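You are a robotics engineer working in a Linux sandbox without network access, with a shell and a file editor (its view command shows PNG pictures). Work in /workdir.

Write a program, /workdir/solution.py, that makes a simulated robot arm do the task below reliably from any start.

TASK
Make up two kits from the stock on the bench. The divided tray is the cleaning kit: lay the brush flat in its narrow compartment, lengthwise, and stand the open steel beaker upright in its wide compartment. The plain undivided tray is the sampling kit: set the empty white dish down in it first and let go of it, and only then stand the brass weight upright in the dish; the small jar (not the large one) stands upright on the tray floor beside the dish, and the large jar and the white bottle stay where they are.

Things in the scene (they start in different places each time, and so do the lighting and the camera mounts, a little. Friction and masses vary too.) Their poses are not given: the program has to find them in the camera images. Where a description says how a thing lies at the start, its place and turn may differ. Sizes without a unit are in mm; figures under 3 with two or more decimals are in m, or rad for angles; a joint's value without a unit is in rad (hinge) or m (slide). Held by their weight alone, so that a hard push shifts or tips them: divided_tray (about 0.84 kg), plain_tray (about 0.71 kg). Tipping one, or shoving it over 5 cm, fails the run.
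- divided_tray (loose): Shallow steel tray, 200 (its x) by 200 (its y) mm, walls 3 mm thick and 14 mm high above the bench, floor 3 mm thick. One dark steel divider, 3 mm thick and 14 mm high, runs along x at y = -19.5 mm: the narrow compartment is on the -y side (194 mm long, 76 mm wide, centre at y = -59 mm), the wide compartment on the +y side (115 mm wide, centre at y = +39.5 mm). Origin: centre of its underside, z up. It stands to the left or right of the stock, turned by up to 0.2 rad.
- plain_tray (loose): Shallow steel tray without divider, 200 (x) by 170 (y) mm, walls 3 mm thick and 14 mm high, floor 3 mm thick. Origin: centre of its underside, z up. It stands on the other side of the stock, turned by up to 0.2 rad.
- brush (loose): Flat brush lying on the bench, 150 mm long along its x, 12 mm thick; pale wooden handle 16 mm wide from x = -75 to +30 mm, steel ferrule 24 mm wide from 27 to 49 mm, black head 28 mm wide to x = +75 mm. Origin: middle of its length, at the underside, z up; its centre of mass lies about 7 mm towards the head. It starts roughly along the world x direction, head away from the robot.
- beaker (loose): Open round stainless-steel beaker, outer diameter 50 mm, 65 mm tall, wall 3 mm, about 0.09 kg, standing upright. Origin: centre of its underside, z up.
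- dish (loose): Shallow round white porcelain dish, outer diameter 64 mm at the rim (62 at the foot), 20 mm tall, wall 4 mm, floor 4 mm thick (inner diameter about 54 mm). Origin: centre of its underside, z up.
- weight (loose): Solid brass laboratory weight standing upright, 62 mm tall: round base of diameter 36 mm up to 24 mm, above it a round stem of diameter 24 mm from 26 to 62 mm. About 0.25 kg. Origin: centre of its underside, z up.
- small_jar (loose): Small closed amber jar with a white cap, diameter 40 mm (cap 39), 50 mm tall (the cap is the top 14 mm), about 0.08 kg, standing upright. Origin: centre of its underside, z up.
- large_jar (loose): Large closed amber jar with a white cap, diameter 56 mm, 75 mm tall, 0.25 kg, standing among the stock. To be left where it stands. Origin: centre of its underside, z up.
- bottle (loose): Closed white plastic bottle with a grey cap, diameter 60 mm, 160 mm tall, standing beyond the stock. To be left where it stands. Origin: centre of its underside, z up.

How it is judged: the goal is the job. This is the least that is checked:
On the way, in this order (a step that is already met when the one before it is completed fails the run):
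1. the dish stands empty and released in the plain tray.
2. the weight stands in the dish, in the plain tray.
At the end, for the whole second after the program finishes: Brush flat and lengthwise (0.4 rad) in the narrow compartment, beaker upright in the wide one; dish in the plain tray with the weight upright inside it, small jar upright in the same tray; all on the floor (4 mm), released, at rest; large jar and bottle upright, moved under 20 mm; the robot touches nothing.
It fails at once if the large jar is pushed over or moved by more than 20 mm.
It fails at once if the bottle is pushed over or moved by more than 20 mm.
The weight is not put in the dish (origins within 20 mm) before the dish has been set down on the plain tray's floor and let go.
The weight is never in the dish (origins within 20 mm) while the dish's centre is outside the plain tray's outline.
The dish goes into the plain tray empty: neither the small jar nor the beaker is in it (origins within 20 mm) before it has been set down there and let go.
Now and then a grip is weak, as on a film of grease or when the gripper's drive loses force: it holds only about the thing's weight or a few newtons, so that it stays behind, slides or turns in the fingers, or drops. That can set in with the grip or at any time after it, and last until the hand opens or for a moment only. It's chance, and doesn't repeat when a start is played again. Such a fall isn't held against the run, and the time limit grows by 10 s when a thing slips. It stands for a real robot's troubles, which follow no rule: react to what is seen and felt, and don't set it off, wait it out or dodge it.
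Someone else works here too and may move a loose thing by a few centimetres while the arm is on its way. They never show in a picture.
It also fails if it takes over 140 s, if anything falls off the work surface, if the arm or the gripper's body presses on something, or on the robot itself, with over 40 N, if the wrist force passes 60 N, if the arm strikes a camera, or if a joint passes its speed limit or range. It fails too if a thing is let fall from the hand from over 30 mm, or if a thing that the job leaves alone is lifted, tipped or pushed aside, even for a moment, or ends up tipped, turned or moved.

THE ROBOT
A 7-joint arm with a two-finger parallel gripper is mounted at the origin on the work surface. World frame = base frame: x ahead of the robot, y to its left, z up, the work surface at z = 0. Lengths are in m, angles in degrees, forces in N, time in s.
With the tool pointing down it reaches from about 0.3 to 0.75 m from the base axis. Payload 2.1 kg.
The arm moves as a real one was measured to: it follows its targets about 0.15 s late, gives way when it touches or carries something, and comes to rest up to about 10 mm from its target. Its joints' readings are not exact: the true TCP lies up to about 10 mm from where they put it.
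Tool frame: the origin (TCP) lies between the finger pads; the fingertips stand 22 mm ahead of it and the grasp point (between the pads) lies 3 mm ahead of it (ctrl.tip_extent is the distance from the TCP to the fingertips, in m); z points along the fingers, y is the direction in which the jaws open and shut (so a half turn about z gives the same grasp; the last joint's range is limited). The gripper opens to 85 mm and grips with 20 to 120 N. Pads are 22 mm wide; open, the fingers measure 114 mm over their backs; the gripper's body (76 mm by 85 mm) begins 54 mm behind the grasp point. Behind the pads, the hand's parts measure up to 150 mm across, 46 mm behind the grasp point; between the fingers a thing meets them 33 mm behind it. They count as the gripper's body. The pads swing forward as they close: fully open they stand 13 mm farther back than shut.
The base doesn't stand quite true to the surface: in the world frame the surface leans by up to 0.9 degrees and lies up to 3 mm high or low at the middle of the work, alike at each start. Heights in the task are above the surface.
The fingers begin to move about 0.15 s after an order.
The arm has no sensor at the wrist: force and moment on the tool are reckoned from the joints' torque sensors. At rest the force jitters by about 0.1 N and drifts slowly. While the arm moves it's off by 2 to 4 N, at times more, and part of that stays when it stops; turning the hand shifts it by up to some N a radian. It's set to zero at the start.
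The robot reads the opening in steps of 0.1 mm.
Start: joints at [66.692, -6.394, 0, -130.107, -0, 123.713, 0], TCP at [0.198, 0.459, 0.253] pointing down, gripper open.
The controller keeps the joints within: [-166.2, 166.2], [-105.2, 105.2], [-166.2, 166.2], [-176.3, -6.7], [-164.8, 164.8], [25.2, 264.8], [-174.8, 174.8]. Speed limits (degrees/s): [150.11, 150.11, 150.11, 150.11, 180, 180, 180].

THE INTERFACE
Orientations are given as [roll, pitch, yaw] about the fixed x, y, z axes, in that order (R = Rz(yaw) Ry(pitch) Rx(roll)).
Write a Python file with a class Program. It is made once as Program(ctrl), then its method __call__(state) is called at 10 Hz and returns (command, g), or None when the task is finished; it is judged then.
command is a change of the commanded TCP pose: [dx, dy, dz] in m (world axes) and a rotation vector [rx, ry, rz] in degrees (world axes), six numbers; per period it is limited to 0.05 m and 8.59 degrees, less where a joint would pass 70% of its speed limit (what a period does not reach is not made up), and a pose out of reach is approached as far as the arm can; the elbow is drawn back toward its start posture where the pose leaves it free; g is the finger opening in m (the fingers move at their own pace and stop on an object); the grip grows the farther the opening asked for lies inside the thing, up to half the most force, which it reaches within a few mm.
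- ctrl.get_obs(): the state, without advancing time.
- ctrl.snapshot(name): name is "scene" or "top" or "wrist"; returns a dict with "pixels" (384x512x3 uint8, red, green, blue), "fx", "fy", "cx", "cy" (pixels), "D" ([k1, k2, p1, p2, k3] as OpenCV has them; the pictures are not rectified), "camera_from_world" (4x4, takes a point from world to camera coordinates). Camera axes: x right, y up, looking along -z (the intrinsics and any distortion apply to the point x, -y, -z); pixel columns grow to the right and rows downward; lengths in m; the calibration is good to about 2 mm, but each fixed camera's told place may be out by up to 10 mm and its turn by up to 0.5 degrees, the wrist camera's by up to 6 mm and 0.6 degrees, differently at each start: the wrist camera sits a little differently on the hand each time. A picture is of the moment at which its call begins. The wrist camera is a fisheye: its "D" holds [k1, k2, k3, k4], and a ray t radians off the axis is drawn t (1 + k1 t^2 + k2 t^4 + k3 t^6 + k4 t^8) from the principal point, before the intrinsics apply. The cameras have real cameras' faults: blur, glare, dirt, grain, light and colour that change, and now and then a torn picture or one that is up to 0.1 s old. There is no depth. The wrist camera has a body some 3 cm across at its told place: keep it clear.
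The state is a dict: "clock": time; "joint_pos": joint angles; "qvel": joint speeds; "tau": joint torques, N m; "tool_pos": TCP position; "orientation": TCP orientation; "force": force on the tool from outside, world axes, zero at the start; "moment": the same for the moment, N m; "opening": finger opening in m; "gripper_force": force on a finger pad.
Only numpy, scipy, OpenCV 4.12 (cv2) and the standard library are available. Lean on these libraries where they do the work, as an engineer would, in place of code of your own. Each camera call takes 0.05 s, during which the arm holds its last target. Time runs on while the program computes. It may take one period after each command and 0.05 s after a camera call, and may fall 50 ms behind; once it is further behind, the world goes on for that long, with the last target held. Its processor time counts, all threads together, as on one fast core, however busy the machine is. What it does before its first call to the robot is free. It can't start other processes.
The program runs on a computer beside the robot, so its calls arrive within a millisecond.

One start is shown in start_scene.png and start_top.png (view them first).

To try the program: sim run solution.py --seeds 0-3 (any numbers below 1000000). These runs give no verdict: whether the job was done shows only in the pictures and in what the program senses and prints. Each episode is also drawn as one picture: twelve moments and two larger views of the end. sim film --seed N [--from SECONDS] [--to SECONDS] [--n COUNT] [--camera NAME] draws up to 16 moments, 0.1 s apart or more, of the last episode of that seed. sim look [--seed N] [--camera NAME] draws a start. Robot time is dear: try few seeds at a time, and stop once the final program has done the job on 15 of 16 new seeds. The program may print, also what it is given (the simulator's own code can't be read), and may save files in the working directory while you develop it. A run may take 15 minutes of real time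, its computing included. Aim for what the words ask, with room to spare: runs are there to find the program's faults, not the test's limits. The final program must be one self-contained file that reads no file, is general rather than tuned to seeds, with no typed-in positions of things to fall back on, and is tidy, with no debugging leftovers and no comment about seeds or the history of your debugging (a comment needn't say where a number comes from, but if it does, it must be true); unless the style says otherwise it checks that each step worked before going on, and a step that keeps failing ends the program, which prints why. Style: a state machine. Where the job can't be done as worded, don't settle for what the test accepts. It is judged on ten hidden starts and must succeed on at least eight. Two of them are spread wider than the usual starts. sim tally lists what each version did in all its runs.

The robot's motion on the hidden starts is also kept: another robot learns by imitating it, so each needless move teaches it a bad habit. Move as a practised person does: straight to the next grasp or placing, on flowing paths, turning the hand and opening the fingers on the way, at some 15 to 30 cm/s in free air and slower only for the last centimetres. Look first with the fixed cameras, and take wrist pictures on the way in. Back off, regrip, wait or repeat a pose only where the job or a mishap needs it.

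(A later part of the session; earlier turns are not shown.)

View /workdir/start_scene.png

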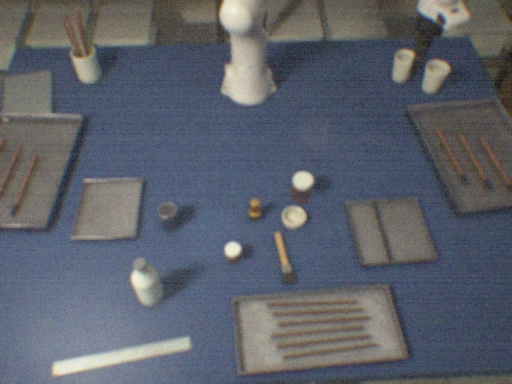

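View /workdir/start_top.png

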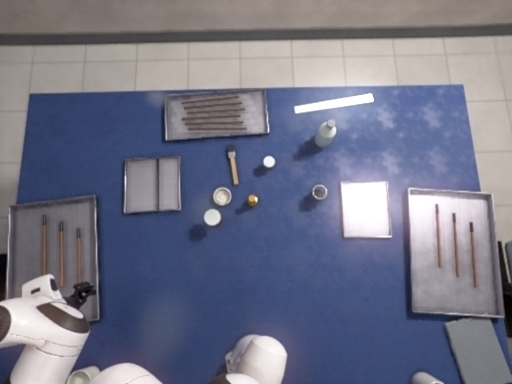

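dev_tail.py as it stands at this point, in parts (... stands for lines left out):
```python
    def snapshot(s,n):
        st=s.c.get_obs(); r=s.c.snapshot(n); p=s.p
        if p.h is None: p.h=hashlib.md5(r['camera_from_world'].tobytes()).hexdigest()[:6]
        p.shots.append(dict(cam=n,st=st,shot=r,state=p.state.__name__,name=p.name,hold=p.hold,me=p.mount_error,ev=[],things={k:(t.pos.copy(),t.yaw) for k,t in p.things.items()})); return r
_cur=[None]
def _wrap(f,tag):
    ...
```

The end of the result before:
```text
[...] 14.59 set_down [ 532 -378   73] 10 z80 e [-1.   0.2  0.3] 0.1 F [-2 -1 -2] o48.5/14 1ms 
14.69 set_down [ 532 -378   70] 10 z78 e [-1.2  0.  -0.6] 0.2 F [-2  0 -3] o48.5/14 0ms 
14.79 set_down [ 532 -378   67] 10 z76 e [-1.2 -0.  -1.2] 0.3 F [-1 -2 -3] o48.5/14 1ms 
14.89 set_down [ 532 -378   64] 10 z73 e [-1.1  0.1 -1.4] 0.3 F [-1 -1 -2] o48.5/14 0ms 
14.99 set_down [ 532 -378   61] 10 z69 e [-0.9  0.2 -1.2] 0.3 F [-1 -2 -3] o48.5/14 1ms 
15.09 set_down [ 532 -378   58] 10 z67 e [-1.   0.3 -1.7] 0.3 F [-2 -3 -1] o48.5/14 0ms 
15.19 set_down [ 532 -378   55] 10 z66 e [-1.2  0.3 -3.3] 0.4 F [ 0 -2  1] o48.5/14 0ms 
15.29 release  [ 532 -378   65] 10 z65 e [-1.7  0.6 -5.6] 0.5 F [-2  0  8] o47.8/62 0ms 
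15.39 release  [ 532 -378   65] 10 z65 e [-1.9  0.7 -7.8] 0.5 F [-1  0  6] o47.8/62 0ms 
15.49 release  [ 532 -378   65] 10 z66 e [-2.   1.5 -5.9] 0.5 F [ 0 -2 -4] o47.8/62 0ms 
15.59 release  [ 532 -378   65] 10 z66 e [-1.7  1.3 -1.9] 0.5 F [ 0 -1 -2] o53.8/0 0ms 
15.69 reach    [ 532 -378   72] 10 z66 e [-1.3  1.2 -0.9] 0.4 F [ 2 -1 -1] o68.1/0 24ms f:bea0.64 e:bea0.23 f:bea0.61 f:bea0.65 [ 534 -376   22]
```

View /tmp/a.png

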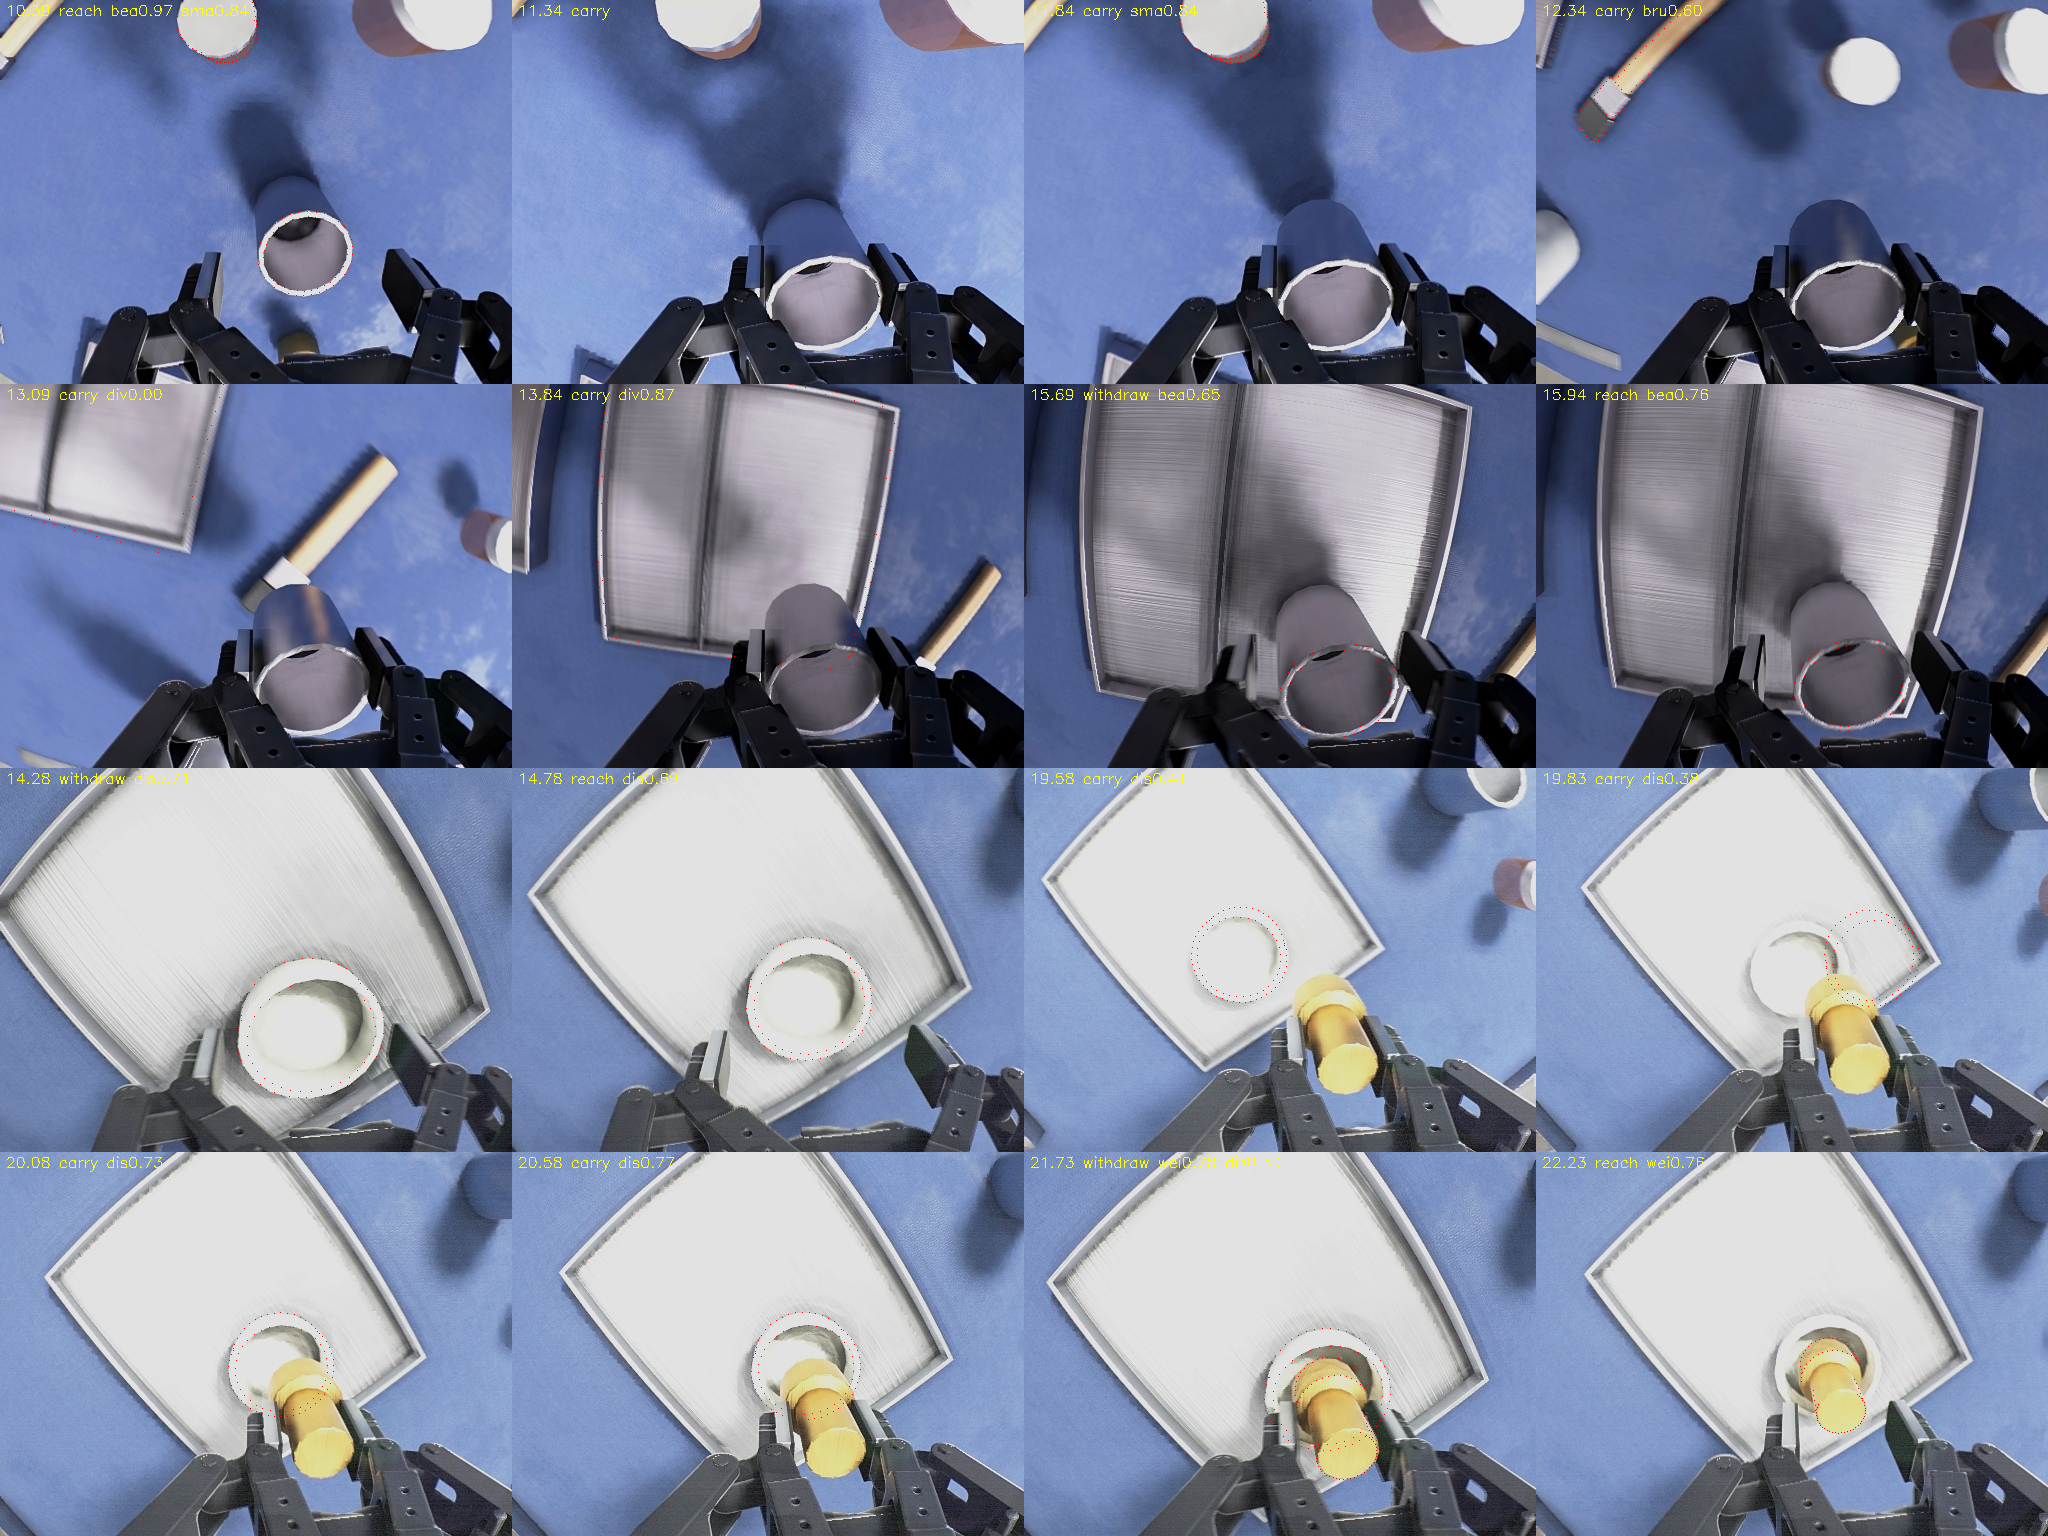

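```bash
cd /workdir; python3 - <<'E'
from ed import Ed
e=Ed()
# ---- tables
e.rep('''"weight": Job("dish", 0.024, 0.052, (0, 0, 0.052)),''','''"weight": Job("dish", 0.024, 0.052, (0, 0, 0.053)),''')
e.rep('''# Places for each thing in''','''# Things that can topple: the height of the axis when lying, and where along it to grip.
TOPPLES = {"beaker": (0.025, 0.040), "weight": (0.018, 0.044), "small_jar": (0.020, 0.028)}
LYING = math.pi / 2
# Places for each thing in''')
e.rep('(cone(20, 0, 20, 36), (-0.3, 1, 0))','(cone(20, 0, 20, 36), (-0.3, 1.3, 0))')
e.rep('GRAIN = (0.05, 0.04, 0.03)\n','GRAIN = (0.05, 0.04, 0.03)\nBENCH_SHADE, TRAY_SHADE = (0, 0, 0), (0.7, 1, 0)\n')
e.rep('Match = namedtuple("Match", "score pos yaw")','Match = namedtuple("Match", "score pos yaw tilt bleached", defaults=(0.0, 0.0))')
# ---- match
e.between('    def match(self','        def correlate','''    def match(self, name, pos, yaws, reach, step=0.003, tilt=0.0, backdrop=BENCH_SHADE):
        """The place within `reach` of `pos` where a drawing of the thing correlates best."""
        trust, z = TRUST[name], pos[2] + (0.01 if tilt else 0.8 * HEIGHT[name])

''')
e.rep('''        drawings = [[self.flatten(p @ rot(yaw).T + pos, z) for p, _ in PARTS[name]] for yaw in yaws]
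        extent = np.vstack([outline for drawing in drawings for outline in drawing])
''','''        drawings = []
        for yaw in yaws:
            R = rot(yaw, tilt)
            order = 1 if (self.eye - pos) @ R[:, 2] > HEIGHT[name] else -1
            drawings.append([(self.flatten(p @ R.T + pos, z), shade) for p, shade in PARTS[name][::order]])
        extent = np.vstack([outline for drawing in drawings for outline, _ in drawing])
''')
e.rep('self.draw(name, [(outline - corner) / step for outline in drawing], size)','self.draw([((p - corner) / step, shade) for p, shade in drawing], size, backdrop)')
e.rep('best = Match(top, pos + np.append((at - margin) * step, 0), yaw)','best = Match(top, pos + np.append((at - margin) * step, 0), yaw, tilt)')
e.rep('def draw(name, outlines, size):','def draw(parts, size, backdrop):')
e.rep('''        for outline, (_, shade) in zip(outlines, PARTS[name]):
            cv2.fillConvexPoly(canvas, cv2.convexHull((outline * 32 + 8).astype(np.int32)), (*shade, 1), shift=4)
''','''        for outline, shade in parts:
            hull = cv2.convexHull((outline * 32 + 8).astype(np.int32))
            cv2.fillConvexPoly(canvas, hull, (*np.subtract(shade, backdrop).tolist(), 1), shift=4)
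''')
e.between('    def match_edges','    def align','''    def match_edges(self, name, pos, reach, step=0.0015):
        """Like match(), but on edges alone, for round things that look like the tray under them."""
        z, margin = pos[2] + HEIGHT[name], round(reach / step)
        edges = edges_of(name, self.eye - pos)
        flat = self.flatten(edges[:, :3] + pos, z)
        along = self.flatten(edges[:, :3] + pos + 1e-4 * edges[:, 3:6], z) - flat
        normals = along[:, ::-1] * (-1, 1) / (norm(along)[:, None] + 1e-12)
        corner = flat.min(0)
        size = np.ceil((flat.max(0) - corner) / step) + 2 * margin + 2
        image, valid = self.rectify(corner - margin * step, size, step, z)
        gx, gy = (cv2.Sobel(image[..., 0], -1, *axis, scale=1 / 8) for axis in ((1, 0), (0, 1)))
        scale = cv2.erode(valid.astype(np.float32), None) / (cv2.magnitude(gx, gy) + 0.04)
        gx, gy, span, score = gx * scale, gy * scale, 2 * margin + 1, 0
        for (u, v), (nx, ny), side in zip(np.round((flat - corner) / step).astype(int), normals.tolist(), edges[:, 6]):
            across = gx[v:v + span, u:u + span] * nx + gy[v:v + span, u:u + span] * ny
            score += across ** 2 * (across * side >= 0)
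        _, top, _, at = cv2.minMaxLoc(score / len(flat))
        return Match(top, pos + np.append((np.array(at) - margin) * step, 0), 0.0)

''')
e.rep('''        Also returns the share of the edge points that then fit.
''','''        Also returns the share of the edge points that then fit, and the share lost in glare.
''')
e.rep('''        return shift, np.mean((abs(miss) < 1.3) & (peak > 0.3))
''','''        fits = (abs(miss) < 1.3) & (peak > 0.3)
        bleached = np.where(abs(offsets) < 2.5, values[..., 0], np.inf).min(1) > self.white - 0.05
        return shift, fits.mean(), (bleached & ~fits).mean()
''')
e.rep("        self.clear = np.ones","        self.white = np.sort(light[::8, ::8], None)[-10]\n        self.clear = np.ones")
e.rep('shift, quality = self.align(arms + pos','shift, quality, bleached = self.align(arms + pos')
e.rep('yaw + shift[3:].sum())','yaw + shift[3:].sum(), 0.0, bleached)')
e.rep('''    shift, quality = view.align(arms + tcp, HAND_OUTLINE[:, 3:6] @ R.T, HAND_OUTLINE[:, 6],
                                [*-R.T''','''    shift, quality, _ = view.align(arms + tcp, HAND_OUTLINE[:, 3:6] @ R.T, HAND_OUTLINE[:, 6],
                                   [*-R.T''')
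# ---- map
e.between('class Thing:','def clearance','''class Thing:
    def __init__(self, name, pos, yaw):
        self.name = name
        self.surveyed = pos
        self.sightings = deque(maxlen=3)
        self.put(pos, yaw)

    def put(self, pos, yaw, tilt=0.0, sure=False):
        """Set the pose from something other than the wrist camera."""
        self.pos, self.yaw, self.tilt = pos, yaw, tilt
        self.seen_at, self.seen_close = -math.inf, sure
        self.sightings.clear()
        if sure:
            self.sightings.append(np.append(pos, yaw))

    def sight(self, match, now):
        """Take the median of the last sightings, which outvotes a torn or late picture."""
        self.sightings.append(np.append(match.pos, self.yaw + wrap(match.yaw - self.yaw)))
        self.seen_at = now
        if len(self.sightings) != 2 or norm(match.pos - self.pos) < 0.012:
            pose = np.median(self.sightings, 0) if len(self.sightings) == 3 else self.sightings[-1]
            self.pos, self.yaw = pose[:3], pose[3]

    def steady(self):
        """Whether the last two sightings agree."""
        return len(self.sightings) > 1 and norm(self.sightings[-1][:2] - self.sightings[-2][:2]) < 0.005

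    def rotation(self):
        return rot(self.yaw, self.tilt)

    def local(self, points):
        return (points - self.pos) @ self.rotation()

    def world(self, points):
        return np.asarray(points) @ self.rotation().T + self.pos

    def top(self):
        return self.world(POINTS[self.name])[:, 2].max()

    def solids(self):
        solids = SOLIDS[self.name]
        if self.tilt:
            half, radius = HEIGHT[self.name] / 2, TOPPLES[self.name][0]
            solids = np.array([(half, 0, half, radius, 0, radius)])
        centres = solids[:, :2] @ rot(self.yaw)[:2, :2].T + self.pos[:2]
        return np.column_stack([centres, solids[:, 2:5], solids[:, 5] + self.pos[2], np.full(len(solids), self.yaw)])


class Bench(dict):
    """The things by name, and the ways to find them in a picture."""

    def __init__(self, found):
        super().__init__({name: Thing(name, m.pos, m.yaw) for name, m in found.items()})
        self.held = None

    def standing(self, *skip):
        return [t for t in self.values() if t.name not in skip and t.name != self.held]

    def solids(self, *skip):
        return np.vstack([t.solids() for t in self.standing(*skip)])

    def on_tray(self, pos, margin=0.0):
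        return any(np.all(abs(self[n].local(pos)[:2]) < POINTS[n].max(0)[:2] + margin) for n in TRAYS)

    def floor(self, pos):
        """The point on the bench or tray floor under `pos`."""
        marks = [t.pos for t in self.standing() if t.name in TRAYS or t.surveyed is not None]
        level = np.average([p[2] for p in marks], weights=[1 / (norm(p[:2] - pos[:2]) ** 2 + 0.003) for p in marks])
        return np.append(pos[:2], level + FLOOR["plain_tray"] * self.on_tray(pos))

    def at_home(self, name):
        thing, home = self[name], self[JOBS[name].home]
        x, y, _ = home.local(thing.pos)
        if thing.tilt:
            return False
        if name == "weight":
            return math.hypot(x, y) < 0.014
        if name == "brush":
            ends = home.local(thing.world(POINTS[name]))
            return (abs(ends[:, 0]).max() < 0.099 and abs(ends[:, 1] + 0.059).max() < 0.040
                    and abs(math.sin(thing.yaw - home.yaw)) < 0.25)
        if name == "small_jar" and norm(thing.pos[:2] - self["dish"].pos[:2]) < 0.045:
            return False
        room = POINTS[name][:, 0].max() - 0.002
        low, high = (-0.018, 0.097) if name == "beaker" else (-0.082, 0.082)
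        return abs(x) < 0.097 - room and low + room < y < high - room

    def is_other(self, name, match):
        """Whether a match of a round thing lies where another is known to stand."""
        return name in ROUND_EDGES and any(
            norm(match.pos[:2] - t.pos[:2]) < 0.025 for t in self.standing(name)
            if t.name in ROUND_EDGES and not ("dish" in (name, t.name) and self.on_tray(t.pos)))

    def find_upright(self, view, name, pos, yaws, reach, on_tray):
        if on_tray and name in ("dish", "beaker"):
            rough = view.match_edges(name, pos, reach)
        else:
            step = 0.005 if name in TRAYS or len(yaws) > 5 else 0.003
            rough = view.match(name, pos, yaws, reach, step, backdrop=TRAY_SHADE if on_tray else BENCH_SHADE)
            if len(yaws) > 5:
                return self.find_upright(view, name, rough.pos, rough.yaw + np.linspace(-0.14, 0.14, 5), 0.015, on_tray)
            if rough.score < (0.35 if on_tray else 0.45):
                return rough._replace(score=0.0)
        fit = view.fit(name, rough.pos, rough.yaw, 0.010)
        fit = view.fit(name, fit.pos, fit.yaw, 0.004)
        wrong = abs(fit.pos[2] - pos[2]) > 0.022 or self.is_other(name, fit)
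        return fit._replace(score=0.0) if wrong else fit

    def find_lying(self, view, name, pos, yaws, reach, step):
        pos = self.floor(pos) + TOPPLES[name][0] * UP
        matches = []
        for on_tray in {self.on_tray(pos, margin) for margin in (-reach - 0.04, reach + 0.04)}:
            matches.append(view.match(name, pos, yaws, reach, step, LYING, TRAY_SHADE if on_tray else BENCH_SHADE))
        return max(matches, key=lambda m: m.score)

    def track(self, view, thing, now):
        """Look for a thing where it should be, and failing that a few centimetres around."""
        name = thing.name
        shown = view.shows(thing.world(POINTS[name])).mean()
        if shown < 0.25 or view.eye[2] < thing.top() + 0.06:
            return
        if thing.tilt:
            match = self.find_lying(view, name, thing.pos, thing.yaw + np.linspace(-0.2, 0.2, 5), 0.024, 0.002)
            if match.score > 0.45:
                thing.sight(match, now)
            return
        last = thing.sightings[-1] if thing.sightings else np.append(thing.pos, thing.yaw)
        fit = view.fit(name, np.append(last[:2], thing.pos[2]), last[3], 0.005)
        on_tray = name not in TRAYS and self.on_tray(thing.pos)
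        if fit.score < 0.65 and (shown > 0.5 or name in TRAYS):
            yaws = thing.yaw + np.array([0, -0.1, 0.1, -0.2, 0.2] if name in FLAT_EDGES else [0])
            other = self.find_upright(view, name, thing.pos, yaws, 0.051, on_tray)
            if other.score > max(fit.score, 0.62 if on_tray else 0.5):
                fit = other
        if fit.score < 0.55:
            # White things fade into a glaring tray: it is enough that nothing speaks against them.
            if not (on_tray and thing.seen_close and name in ("dish", "small_jar")
                    and fit.score + 0.7 * fit.bleached > 0.65):
                return
            fit = fit._replace(pos=thing.pos)
        distant = norm(fit.pos[:2] - view.eye[:2]) > 0.16
        if not (distant and thing.seen_close and norm(fit.pos[:2] - thing.pos[:2]) < 0.015):
            thing.seen_close = not distant
            thing.sight(fit, now)
            self.share_drift()

    def share_drift(self):
        """Things seen only by the fixed cameras share the offset found for the others."""
        untouched = [t for t in self.values() if t.surveyed is not None]
        offsets = [t.pos - t.surveyed for t in untouched if t.steady() and norm(t.pos - t.surveyed) < 0.03]
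        for thing in untouched:
            if offsets and not thing.sightings:
                thing.pos = thing.surveyed + np.median(offsets, 0)

    def hide_others(self, view, name):
        view.hide([t.world(POINTS[t.name]) for t in self.standing(name, "dish", *TRAYS)])

    def recover(self, view, thing, now, lying_too):
        """Look for a lost thing all around its last place."""
        name, pos = thing.name, self.floor(thing.pos)
        self.hide_others(view, name)
        all_round = np.arange(24) * np.pi / 12
        best = max((self.find_upright(view, name, pos, all_round if name == "brush" else [0], 0.12, on_tray)
                    for on_tray in {self.on_tray(pos, -0.1), self.on_tray(pos, 0.1)}), key=lambda m: m.score)
        if best.score < 0.62:
            if not (lying_too and name in TOPPLES):
                return
            best = self.find_lying(view, name, pos, all_round, 0.16, 0.004)
            best = self.find_lying(view, name, best.pos, best.yaw + np.linspace(-0.2, 0.2, 5), 0.012, 0.002)
            if best.score < 0.55:
                return
        thing.put(best.pos, best.yaw, best.tilt)
        thing.sight(best, now)

    def recover_from_afar(self, views, thing):
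        """Move a lost thing's place to where the fixed cameras see the most like it."""
        name, best = thing.name, Match(-1.0, thing.pos, 0.0)
        for view in views:
            self.hide_others(view, name)
        for tilt in (0.0, LYING) if name in TOPPLES else (0.0,):
            yaws = np.arange(16) * np.pi / 8 if tilt or name == "brush" else [0]
            for first, second in itertools.permutations(views):
                a = first.match(name, np.array([0.52, 0, 0.02 * bool(tilt)]), yaws, (0.27, 0.55), 0.005, tilt)
                b = second.match(name, a.pos, [a.yaw], 0.025, 0.005, tilt)
                best = max(best, a._replace(score=a.score + b.score), key=lambda m: m.score)
        thing.put(self.floor(best.pos), thing.yaw)


''')
e.rep('METRIC = np.array([1, 1, 1, 0.22, 0.3])','METRIC = np.array([1, 1, 1, 0.22, 0.45])')
# ---- arm
e.rep('''    # A joint and tool impedance''','''    FLANGE_TO_TCP = 0.2584
    RANGE = np.radians([(-166, -105, -166, -176, -164, 25, -174), (166, 105, 166, -7, 164, 264, 174)])
    # A joint and tool impedance''')
e.between('    def jacobian','    def command','''    def kinematics(self, joints):
        """The TCP's position, its rotation and the Jacobian."""
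        R, origins, axes = np.eye(3), [np.zeros(3)], []
        for (a, d, twist), q in zip(self.LINKS, joints):
            flip = 1 - abs(twist)
            twisted = R @ np.array([[1, 0, 0], [0, flip, -twist], [0, twist, flip]])
            origins.append(origins[-1] + a * R[:, 0] + d * twisted[:, 2])
            R = twisted @ rot(q)
            axes.append(R[:, 2])
        tcp = origins[-1] + self.FLANGE_TO_TCP * R[:, 2]
        return tcp, R, np.hstack([np.cross(axes, tcp - origins[1:]), axes]).T

    def can_reach(self, goal):
        """Whether a straight move to the pose keeps the joints inside their range, the elbow bent."""
        joints = self.joints
        for share in np.minimum(np.arange(1, 14) / 10, 1):
            pose = self.ref + share * (goal - self.ref)
            tcp, R, J = self.kinematics(joints)
            error = np.append(pose[:3] - tcp, Rotation.from_matrix(hand_rot(pose) @ R.T).as_rotvec())
            joints = joints + J.T @ np.linalg.solve(J @ J.T + 1e-3 * np.eye(6), error)
        inside = np.all((self.RANGE[0] + 0.2 < joints) & (joints < self.RANGE[1] - 0.2))
        return inside and joints[3] < -0.7 and norm(error) < 0.005

''')
e.rep('J = self.jacobian()','J = self.kinematics(self.joints)[2]')
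e.rep('limit = np.repeat((0.015, 0.06), 3)','limit = np.repeat((0.02, 0.08), 3)')
i=e.s.index('class Program:')
e.s=e.s[:i]+'''class Program:
    """Each state is a method, called once a period; go() switches to another."""

    def __init__(self, ctrl):
        self.ctrl = ctrl
        self.state, self.ticks = self.survey, 0
        self.arm = self.bench = self.mount_error = self.camera = None
        self.tries, self.misses, self.placed = Counter(), Counter(), set()
        self.name = None  # the thing being dealt with
        self.hold = None  # its origin and rotation in the tool frame, while it is held
        self.slides = deque(maxlen=2)
        self.option = None  # the grasp or the place chosen for it
        self.path = self.hand = self.least_gap = None
        self.leave = -math.inf  # the next path goes straight up to this height first
        self.ref, self.learn, self.fingers = None, None, FULL_OPEN
        self.speed, self.waited = 0.0, 0
        self.pictured_at, self.checked_at = -math.inf, dict.fromkeys(PARTS, -math.inf)
        self.forces, self.openings = deque(maxlen=6), deque(maxlen=1)

    def __call__(self, state):
        if self.arm is None:
            self.arm = Arm(state)
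        arm = self.arm
        arm.sense(state)
        self.ref, self.learn = arm.ref, np.ones(6)
        try:
            # A state that hands over without moving the arm lets the next one act at once.
            while self.state is not None:
                self.ticks += 1
                self.state()
                if self.ticks > 0 or self.ref is not arm.ref:
                    break
        except GiveUp as reason:
            print("Stopped:", reason)
            return None
        if self.state is None:
            return None
        self.forces.append(arm.force[2])
        self.openings.append(arm.opening)
        return arm.command(self.ref, self.ctrl.get_obs()["clock"], self.learn), self.fingers

    def go(self, state):
        self.state, self.ticks = state, 0

    def count_try(self, what):
        self.tries[what] += 1
        if self.tries[what] > MAX_TRIES:
            raise GiveUp(f"could not {what} in {MAX_TRIES} tries")

    @property
    def thing(self):
        return self.bench[self.name]

    @property
    def job(self):
        return JOBS[self.name]

    # ------------------------------------------------------------ sensing

    def wrist_view(self):
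        """A wrist picture with the hand masked out; None if one was taken a moment ago."""
        arm = self.arm
        if arm.now - self.pictured_at < 0.2:
            return None
        self.pictured_at = arm.now
        view = View([self.ctrl.snapshot("wrist")], arm.R @ self.mount_error)
        view.hide([p @ arm.R.T + arm.pos for p in hand_shadow(min(arm.opening, FULL_OPEN))])
        return view

    def look(self, view, wanted=None):
        """Update the wanted thing, and one more: those near the path in turn."""
        arm, bench = self.arm, self.bench
        if self.hold:
            view.hide([self.held_points(1.1 * p) @ arm.R.T + arm.pos for p, _ in PARTS[self.name]])
        if wanted:
            bench.track(view, bench[wanted], arm.now)
        route = self.path.ahead(0.05)[:, :2]
        others = [t for t in bench.standing(wanted) if view.shows(t.world(POINTS[t.name])).mean() > 0.7]
        if others:
            other = min(others, key=lambda t: max(self.checked_at[t.name], arm.now - 2)
                        + 4 * norm(route - t.pos[:2]).min())
            self.checked_at[other.name] = arm.now
            bench.track(view, other, arm.now)

    def watch_load(self, view):
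        """Follow the held thing in the picture; True if it has slid in the fingers."""
        arm = self.arm
        origin, R = self.hold
        yaw = math.atan2(*(arm.R @ R)[1::-1, 0])
        best = view.fit(self.name, arm.pos + arm.R @ origin, yaw, 0.003)
        if best.score < 0.6:
            best = max((view.fit(self.name, arm.pos + arm.R @ (origin + drop * UP), yaw, 0.003)
                        for drop in np.arange(0.005, 0.031, 0.005)), key=lambda m: m.score)
        self.slides.append((best.pos - arm.pos) @ arm.R - origin if best.score > 0.6 else np.zeros(3))
        if len(self.slides) < 2 or min(norm(self.slides)) < 0.004 or norm(self.slides[0] - self.slides[1]) > 0.005:
            return False
        self.hold = origin + self.slides[1] * (1, 0, 1), R
        self.slides.clear()
        return True

    def fresh(self, name, age=0.6):
        return self.bench[name].steady() and self.arm.now - self.bench[name].seen_at < age

    def pressed(self, threshold):
        """Whether the upward force on the hand has just risen by so much."""
        return self.arm.force[2] - np.median(list(self.forces)[:4]) > threshold

    def lost_grip(self):
        return self.arm.opening < self.job.width - 0.008

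    # ------------------------------------------------------------ planning

    def held_points(self, points):
        """Points of the held thing in the tool frame."""
        origin, R = self.hold
        return points @ R.T + origin

    def loaded_hand(self, opening):
        load = FLAT_EDGES["brush"][::2, :3] * (1, 1, 0) if self.name == "brush" else POINTS[self.name][::2]
        return np.vstack([hand_points(opening, self.camera), self.held_points(load)])

    def best_pose(self, poses, points, solids):
        """Of several hand poses the one with room around it and the least turning: (index, gap)."""
        poses, ref = np.array(poses), self.arm.ref
        gaps = clearance(poses, points, solids)
        twist = abs(poses[:, 3] - np.arctan2(poses[:, 1], poses[:, 0]))
        cost = (250 * np.maximum(0.016 - gaps, 0) + 1000 * np.maximum(0.005 - gaps, 0) + 100 * (twist > 2.7)
                + 0.35 * abs(poses[:, 3] - ref[3]) + 0.25 * twist ** 2 + 2 * norm(poses[:, :2] - ref[:2]))
        for i in np.argsort(cost)[:40]:
            if poses[i, 4] == 0 or self.arm.can_reach(poses[i]):
                return i, gaps[i]
        return cost.argmin(), -math.inf

    def grasp_pose(self, name, turn, tilt):
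        thing = self.bench[name]
        if thing.tilt:
            radius, along = TOPPLES[name]
            reach = fingertip(JOBS[name].width) * math.cos(tilt) + 0.011 * abs(math.sin(tilt))
            pos = thing.world((0, 0, along)) + max(0.0, reach + 0.005 - radius) * UP
        else:
            pos = thing.world(JOBS[name].grip)
        return np.append(pos - min(0.003 * self.misses[name], 0.009) * UP, (thing.yaw + turn, tilt))

    def best_grasp(self, name):
        """The hand's turn and tilt for a thing, and the room left around the hand.

        A lying thing is taken with the hand leaning towards its top, so that a quarter turn
        stands it up with the hand leaning the other way.
        """
        if self.bench[name].tilt:
            options = [(k * np.pi, -lean) for k in (-3, -1, 1, 3) for lean in (0.6, 0.45, 0.8)]
            options += [(k * np.pi, lean) for k in (-2, 0, 2) for lean in (0.8, 0.95)]
        else:
            options = [(turn, 0.0) for turn in np.pi * (np.arange(-3, 4) if name == "brush" else np.arange(-18, 19) / 18)]
        i, gap = self.best_pose([self.grasp_pose(name, *option) for option in options],
                                hand_points(JOBS[name].opening, self.camera), self.bench.solids(name))
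        return options[i], gap

    def place_pose(self, spot, turn):
        """The hand pose that stands the held thing on a spot of its home, or of the bench if it lay."""
        home, tilt = self.bench[self.job.home], 0.0
        if self.thing.tilt:
            axis = self.hold[1][:, 2]
            pos, tilt = spot, math.atan2(-axis[0], -axis[2])
        else:
            pos = home.world((*spot, FLOOR[home.name]))
        pose = np.append(pos, (turn + home.yaw * (self.name == "brush"), tilt))
        pose[:3] -= hand_rot(pose) @ self.hold[0]
        return pose

    def best_place(self):
        spots, turns = SPOTS[self.name], np.pi * (np.arange(-1, 2) if self.name == "brush" else np.arange(-18, 19) / 18)
        if self.thing.tilt:
            grid = [np.array([x, y, 0]) for x in np.arange(0.36, 0.65, 0.07) for y in np.arange(-0.35, 0.36, 0.07)]
            free = [self.bench.floor(p) for p in grid if not self.bench.on_tray(p, 0.06)
                    and all(norm(p[:2] - t.pos[:2]) > 0.1 for t in self.bench.standing())]
            spots, turns = sorted(free, key=lambda p: norm(p - self.thing.pos))[:8], turns[::3]
        options = list(itertools.product(spots, turns))
        if not options:
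            raise GiveUp(f"no free place to stand the {self.name} up")
        i, _ = self.best_pose([self.place_pose(*option) for option in options],
                              self.loaded_hand(self.release_opening()), self.place_solids())
        return options[i]

    def place_solids(self):
        return self.bench.solids(*(["dish"] if self.name == "weight" and not self.thing.tilt else []))

    def release_opening(self):
        return min(self.job.width + 0.02, FULL_OPEN)

    def plan(self, goal, mouth, lowest, hand, solids, creep=0.002):
        """Take the lowest, straightest path to the goal that keeps well off everything."""
        start = self.arm.ref
        ends = clearance([start, goal], hand, solids)
        distance = norm(goal[:2] - start[:2])
        bows = [bow for bow in (0, 0.06, -0.06, 0.12, -0.12, 0.2, -0.2) if abs(bow) <= 0.6 * distance]
        nearest = min(0.3, norm(start[:2]) - 0.01, norm(goal[:2]) - 0.01)
        best = None
        for lift, bow in sorted(itertools.product(np.arange(0, 0.2, 0.02), bows), key=lambda o: 3 * o[0] + abs(o[1])):
            path = Path(start, goal, self.leave, mouth, max(lowest, self.leave + 0.02) + lift, bow, creep)
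            poses = path.ahead(0.025)
            needed = np.minimum(ends[0] + 0.25 * norm(poses[:, :2] - start[:2]),
                                ends[1] + 0.25 * norm(poses[:, :2] - goal[:2]))
            gaps = clearance(poses, hand, solids)
            spare = min((gaps - np.minimum(needed - 0.003, 0.024)).min(), norm(poses[:, :2]).min() - nearest)
            if best is None or spare > best[0] + 0.002 or spare >= 0:
                best = spare, path, gaps.min()
            if spare >= 0:
                break
        _, self.path, gap = best
        self.hand, self.least_gap, self.leave, self.waited = hand, min(gap - 0.004, 0.006), -math.inf, 0

    def plan_reach(self):
        self.option, gap = self.best_grasp(self.name)
        if gap < -0.004:
            raise GiveUp(f"no room for the hand at the {self.name}")
        mouth = self.thing.top() + fingertip(self.job.opening) + 0.015
        hand = np.vstack([hand_points(opening, self.camera) for opening in {self.job.opening, self.fingers}])
        self.plan(self.grasp_pose(self.name, *self.option), mouth, max(mouth + 0.055, 0.12), hand,
                  self.bench.solids(self.name))

    def plan_carry(self):
        self.option = self.best_place()
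        goal = self.place_pose(*self.option)
        lowest = goal[2] + (0.08 if self.thing.tilt else 0.045)
        self.plan(goal, goal[2] + 0.023, lowest, self.loaded_hand(self.job.width), self.place_solids(), creep=0.005)

    def blocked(self, solids):
        return clearance(self.path.ahead(0.03), self.hand, solids).min() < self.least_gap

    # ------------------------------------------------------------ moving

    def follow(self, goal, ready=True):
        """Move on along the path; enter its last stretch only when ready and on course."""
        path = self.path
        path.steer(goal)
        miss = goal - path.goal - path.shift
        on_course = norm(miss * METRIC) < 0.003 and norm(self.arm.error[:2]) < 0.004 + 0.1 * (path.gate - path.done)
        self.speed = path.advance(self.speed, path.entered() or (ready and (on_course or self.waited > 8)))
        self.ref = path.at(path.done)
        self.waited = self.waited + 1 if self.speed < 0.01 else 0

    def rise(self, height):
        """Go straight up for one period; True once there."""
        left = max(height - self.arm.ref[2], 0)
        self.speed = min(self.speed + ACCELERATION * DT, 0.2, math.sqrt(2 * ACCELERATION * left))
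        self.move_to_height(self.arm.ref[2] + min(self.speed * DT, left))
        return left < 0.002

    def move_to_height(self, z):
        self.ref = self.arm.ref.copy()
        self.ref[2] = z

    # ------------------------------------------------------------ states

    def survey(self):
        """Find everything with the fixed cameras, and the wrist camera's place on the hand."""
        self.count_try("find everything on the bench")
        arm = self.arm
        top, scene, wrist = (View([self.ctrl.snapshot(name) for _ in range(3)]) for name in ("top", "scene", "wrist"))
        self.mount_error, quality = find_mount_error(wrist, arm.pos, arm.R)
        self.camera = (wrist.eye - arm.pos) @ arm.R + self.mount_error
        found, offset = find_trays(top, scene)
        found |= find_stock(top, scene, offset)
        if quality > 0.45 and min(m.score for m in found.values()) > 0.4:
            self.bench = Bench(found)
            self.go(self.choose)

    def choose(self):
        """Pick the next thing: the shortest tour, unless a neighbour has to go first."""
        bench = self.bench
        self.placed = set(filter(bench.at_home, self.placed))
        left = [name for name in JOBS if name not in self.placed]
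        if not left:
            return self.go(self.finish)
        tours = {}
        for order in itertools.permutations(left):
            if "dish" in order and "weight" in order[:order.index("dish")]:
                continue
            homes = ["plain_tray" if name == "weight" else JOBS[name].home for name in order]
            starts = [self.arm.ref] + [bench[home].pos for home in homes]
            length = sum(norm(bench[name].pos[:2] - start[:2]) for name, start in zip(order, starts))
            tours[order[0]] = min(length, tours.get(order[0], math.inf))
        gaps = {}
        for name in sorted(tours, key=tours.get):
            gaps[name] = self.best_grasp(name)[1]
            if gaps[name] > 0.012:
                break
        self.name = max(gaps, key=gaps.get)
        self.go(self.reach)

    def reach(self):
        """Go to the thing, correcting the grasp from wrist pictures on the way in."""
        name = self.name
        if self.ticks == 1:
            self.count_try(f"pick up the {name}")
            self.plan_reach()
        path = self.path
        left = path.length - path.done
        if path.done > min(path.across[0] + 0.04, path.across[1]):
            self.fingers = self.job.opening
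        view = self.wrist_view() if left > 0.012 else None
        if view:
            self.look(view, name)
        if path.entered():
            if self.pressed(5) and left < 0.008:
                self.move_to_height(self.arm.pos[2] + 0.002)
                return self.go(self.grip)
            moved = self.grasp_pose(name, *self.option) - path.goal - path.shift
            if norm(moved[:2]) > 0.009 or self.pressed(8):
                self.leave, self.speed = path.at(path.gate)[2], 0.0
                return self.go(self.reach)
        elif view and self.blocked(self.bench.solids(name)):
            self.plan_reach()
        self.follow(self.grasp_pose(name, *self.option), self.fresh(name))
        if self.path.finished():
            self.go(self.grip)
        elif self.waited > 12:
            self.go(self.search)

    def grip(self):
        """Close the fingers and check that they stop at the thing's width."""
        arm, job, thing = self.arm, self.job, self.thing
        self.fingers, self.speed = max(job.width - 0.014, 0), 0.0
        if self.ticks > 2:
            self.learn[:] = 0
        if self.ticks < 5 or (abs(arm.opening - self.openings[-1]) > 0.0005 and arm.squeeze < 45 and self.ticks < 15):
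            return
        thing.surveyed = None
        if not -0.007 < arm.opening - job.width < 0.003:
            self.misses[self.name] += self.lost_grip()
            return self.go(self.let_go)
        R = hand_rot(arm.ref)
        self.hold, self.bench.held = ((thing.pos - arm.pos) @ R * (1, 0, 1), R.T @ thing.rotation()), self.name
        self.slides.clear()
        self.leave = arm.ref[2] + (0.045 if thing.tilt else 0.014)
        self.go(self.carry)

    def carry(self):
        """Take the thing to its place, watching both the grip and the place."""
        arm, home = self.arm, None if self.thing.tilt else self.job.home
        if self.lost_grip():
            return self.go(self.let_go)
        if self.ticks == 1:
            self.plan_carry()
        still_down = norm(arm.pos + arm.R @ self.hold[0] - self.thing.pos) < 0.008 and self.ticks < 5
        if still_down and arm.squeeze < WEAK_GRIP:
            return self.go(self.regrip)
        view = self.wrist_view() if not self.path.entered() and self.ticks > 2 else None
        if view:
            slid = home and self.watch_load(view)
            self.look(view, home)
            if slid or self.blocked(self.place_solids()):
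                self.plan_carry()
        self.follow(self.place_pose(*self.option), not home or self.fresh(home, 1.0) or self.waited > 10)
        if self.path.length - self.path.done < 0.005 or (self.path.entered() and self.pressed(6)):
            self.go(self.set_down)

    def regrip(self):
        """The grip went weak before the thing was off the bench: open a little and close again."""
        if self.ticks == 1:
            print(f"The grip on the {self.name} is weak.")
            self.count_try(f"get a firm grip on the {self.name}")
            self.ref, self.hold, self.bench.held = self.path.at(0), None, None
        self.learn[:], self.fingers = 0, self.job.width + 0.008
        if self.arm.opening > self.job.width + 0.003 or self.ticks > 10:
            self.go(self.grip)

    def set_down(self):
        """Creep down until the thing is felt to stand."""
        arm = self.arm
        if self.lost_grip():
            return self.go(self.let_go)
        self.learn[2] = 0
        above = arm.pos[2] - self.place_pose(*self.option)[2]
        if self.pressed(3.5) or arm.error[2] < -0.008:
            self.move_to_height(arm.pos[2])
            if self.name == "weight" and not self.thing.tilt and above > 0.011:
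                self.count_try("set the weight down inside the dish")
                self.leave, self.speed = arm.pos[2] + 0.03, 0.0
                return self.go(self.carry)
            return self.go(self.release)
        if above < -0.025:
            raise GiveUp(f"felt no floor under the {self.name}")
        self.move_to_height(arm.ref[2] - CREEP * DT)

    def release(self):
        """Open the fingers."""
        arm, thing = self.arm, self.thing
        self.learn[:], self.speed = 0, 0.0
        if self.ticks == 1:
            origin, R = self.hold
            yaw = math.atan2(*(hand_rot(arm.ref) @ R)[1::-1, 0]) if self.name == "brush" else 0.0
            thing.put(arm.pos + hand_rot(arm.ref) @ origin, yaw, sure=True)
            self.fingers, self.hold, self.bench.held = self.release_opening(), None, None
        if arm.opening > self.job.width + 0.002 or self.ticks > 10:
            self.leave = thing.top() + 0.027
            self.go(self.withdraw)

    def withdraw(self):
        """Start upwards, and go on once the thing is seen where it was set down."""
        view = self.wrist_view() if self.ticks > 1 else None
        if view:
            self.look(view, self.name)
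        if self.fresh(self.name):
            return self.settle()
        if self.rise(self.leave + 0.04) and self.ticks > 14:
            self.go(self.search)

    def settle(self):
        """Count the thing as placed if it stands at home, and go on."""
        if self.bench.at_home(self.name):
            self.placed.add(self.name)
        self.go(self.choose)

    def let_go(self):
        """The hand is empty or has a bad hold on something still on the bench: open it."""
        arm, thing = self.arm, self.thing
        if self.ticks == 1:
            print(f"The {self.name} is not held.")
            if self.hold:
                thing.put(self.bench.floor(arm.pos), thing.yaw)
            self.hold, self.bench.held, self.fingers, self.speed = None, None, self.job.opening, 0.0
            self.leave = thing.top() + 0.027
        if arm.opening > self.job.width + 0.002 or self.ticks > 10:
            self.go(self.search)

    def search(self):
        """Look down on the thing's last place from higher up, then ask the fixed cameras."""
        arm, bench, thing = self.arm, self.bench, self.thing
        if self.ticks == 1:
            self.count_try(f"find the {self.name}")
            thing.put(thing.pos, thing.yaw)
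            thing.surveyed = None
            xy = thing.pos[:2] * np.clip(norm(thing.pos[:2]), 0.35, 0.7) / norm(thing.pos[:2])
            lookout = np.array([*xy, 0.2, arm.ref[3], 0])
            self.plan(lookout, lookout[2], lookout[2], hand_points(FULL_OPEN, self.camera), bench.solids(self.name))
        self.follow(self.path.goal)
        there = self.path.finished()
        self.waited = self.overdue = self.overdue + 1 if there and self.ticks > 1 else 0
        view = self.wrist_view()
        if view and thing.sightings:
            bench.track(view, thing, arm.now)
        if view and arm.pos[2] > 0.07 and thing.seen_at < arm.now:
            bench.recover(view, thing, arm.now, lying_too=self.waited > 2)
        if thing.steady():
            self.settle()
        elif self.waited > 10:
            bench.recover_from_afar([View([self.ctrl.snapshot(name)]) for name in ("top", "scene")], thing)
            self.go(self.search)

    def finish(self):
        """Lift the hand clear, with a last look at the kit below."""
        view = self.wrist_view()
        if view:
            self.look(view, self.name)
        if self.rise(self.leave + 0.04):
            self.go(None if all(map(self.bench.at_home, JOBS)) else self.choose)
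'''
e.rep('''        there = self.path.finished()
        self.waited = self.overdue = self.overdue + 1 if there and self.ticks > 1 else 0
''','')
e.rep('self.waited = self.waited + 1 if self.speed < 0.01 else 0','self.waited = self.waited + 1 if self.speed < 0.01 or path.finished() else 0')
e.rep('''    def finished(self):''','''    def entered(self):
        return self.done > self.gate + 1e-4

    def finished(self):''')
e.rep('MAX_TRIES = 5','WEAK_GRIP = 25.0  # N on a pad; a sound grip gives about 60\nMAX_TRIES = 6')
e.rep('self.go(self.carry)\n\n    def carry','self.go(self.carry)\n\n    def carry')
e.save()
s=open('dev_tail.py').read()
s=s.replace("for k,t in p.things.items()","for k,t in (p.bench or {}).items()").replace("s.things","s.bench")
open('dev_tail.py','w').write(s)
E
cat > t11.py <<'E'
from ld import *;import solution as s,time
for k in range(26):
    d=load(k);it={n:iter(d[n]*3) for n in('top','scene','wrist')}
    class C:
        def snapshot(_,n):return next(it[n])
        def get_obs(_):return d['st']
    p=s.Program(C());t=time.process_time();p(d['st']);t=time.process_time()-t
    g={n:p.best_grasp(n) for n in s.JOBS}
    full=p.bench.solids;p.bench.solids=lambda *a:full(*s.JOBS)
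    print(k,'%.2f'%t,p.name,' '.join('%s %.0f@%.0f/%.0f'%(n[:3],g[n][1]*1e3,np.degrees(g[n][0][0]),p.best_grasp(n)[1]*1e3) for n in g))
E
python3 t11.py
```

```text
Traceback (most recent call last):
  File "/workdir/t11.py", line 7, in <module>
    p=s.Program(C());t=time.process_time();p(d['st']);t=time.process_time()-t
                                           ~^^^^^^^^^
  File "/workdir/solution.py", line 879, in __call__
    self.state()
    ~~~~~~~~~~^^
  File "/workdir/solution.py", line 1151, in reach
    view = self.wrist_view() if left > 0.012 else None
           ~~~~~~~~~~~~~~~^^
  File "/workdir/solution.py", line 915, in wrist_view
    view = View([self.ctrl.snapshot("wrist")], arm.R @ self.mount_error)
                 ~~~~~~~~~~~~~~~~~~^^^^^^^^^
  File "/workdir/t11.py", line 5, in snapshot
    def snapshot(_,n):return next(it[n])
                             ~~~~^^^^^^^
StopIteration
```

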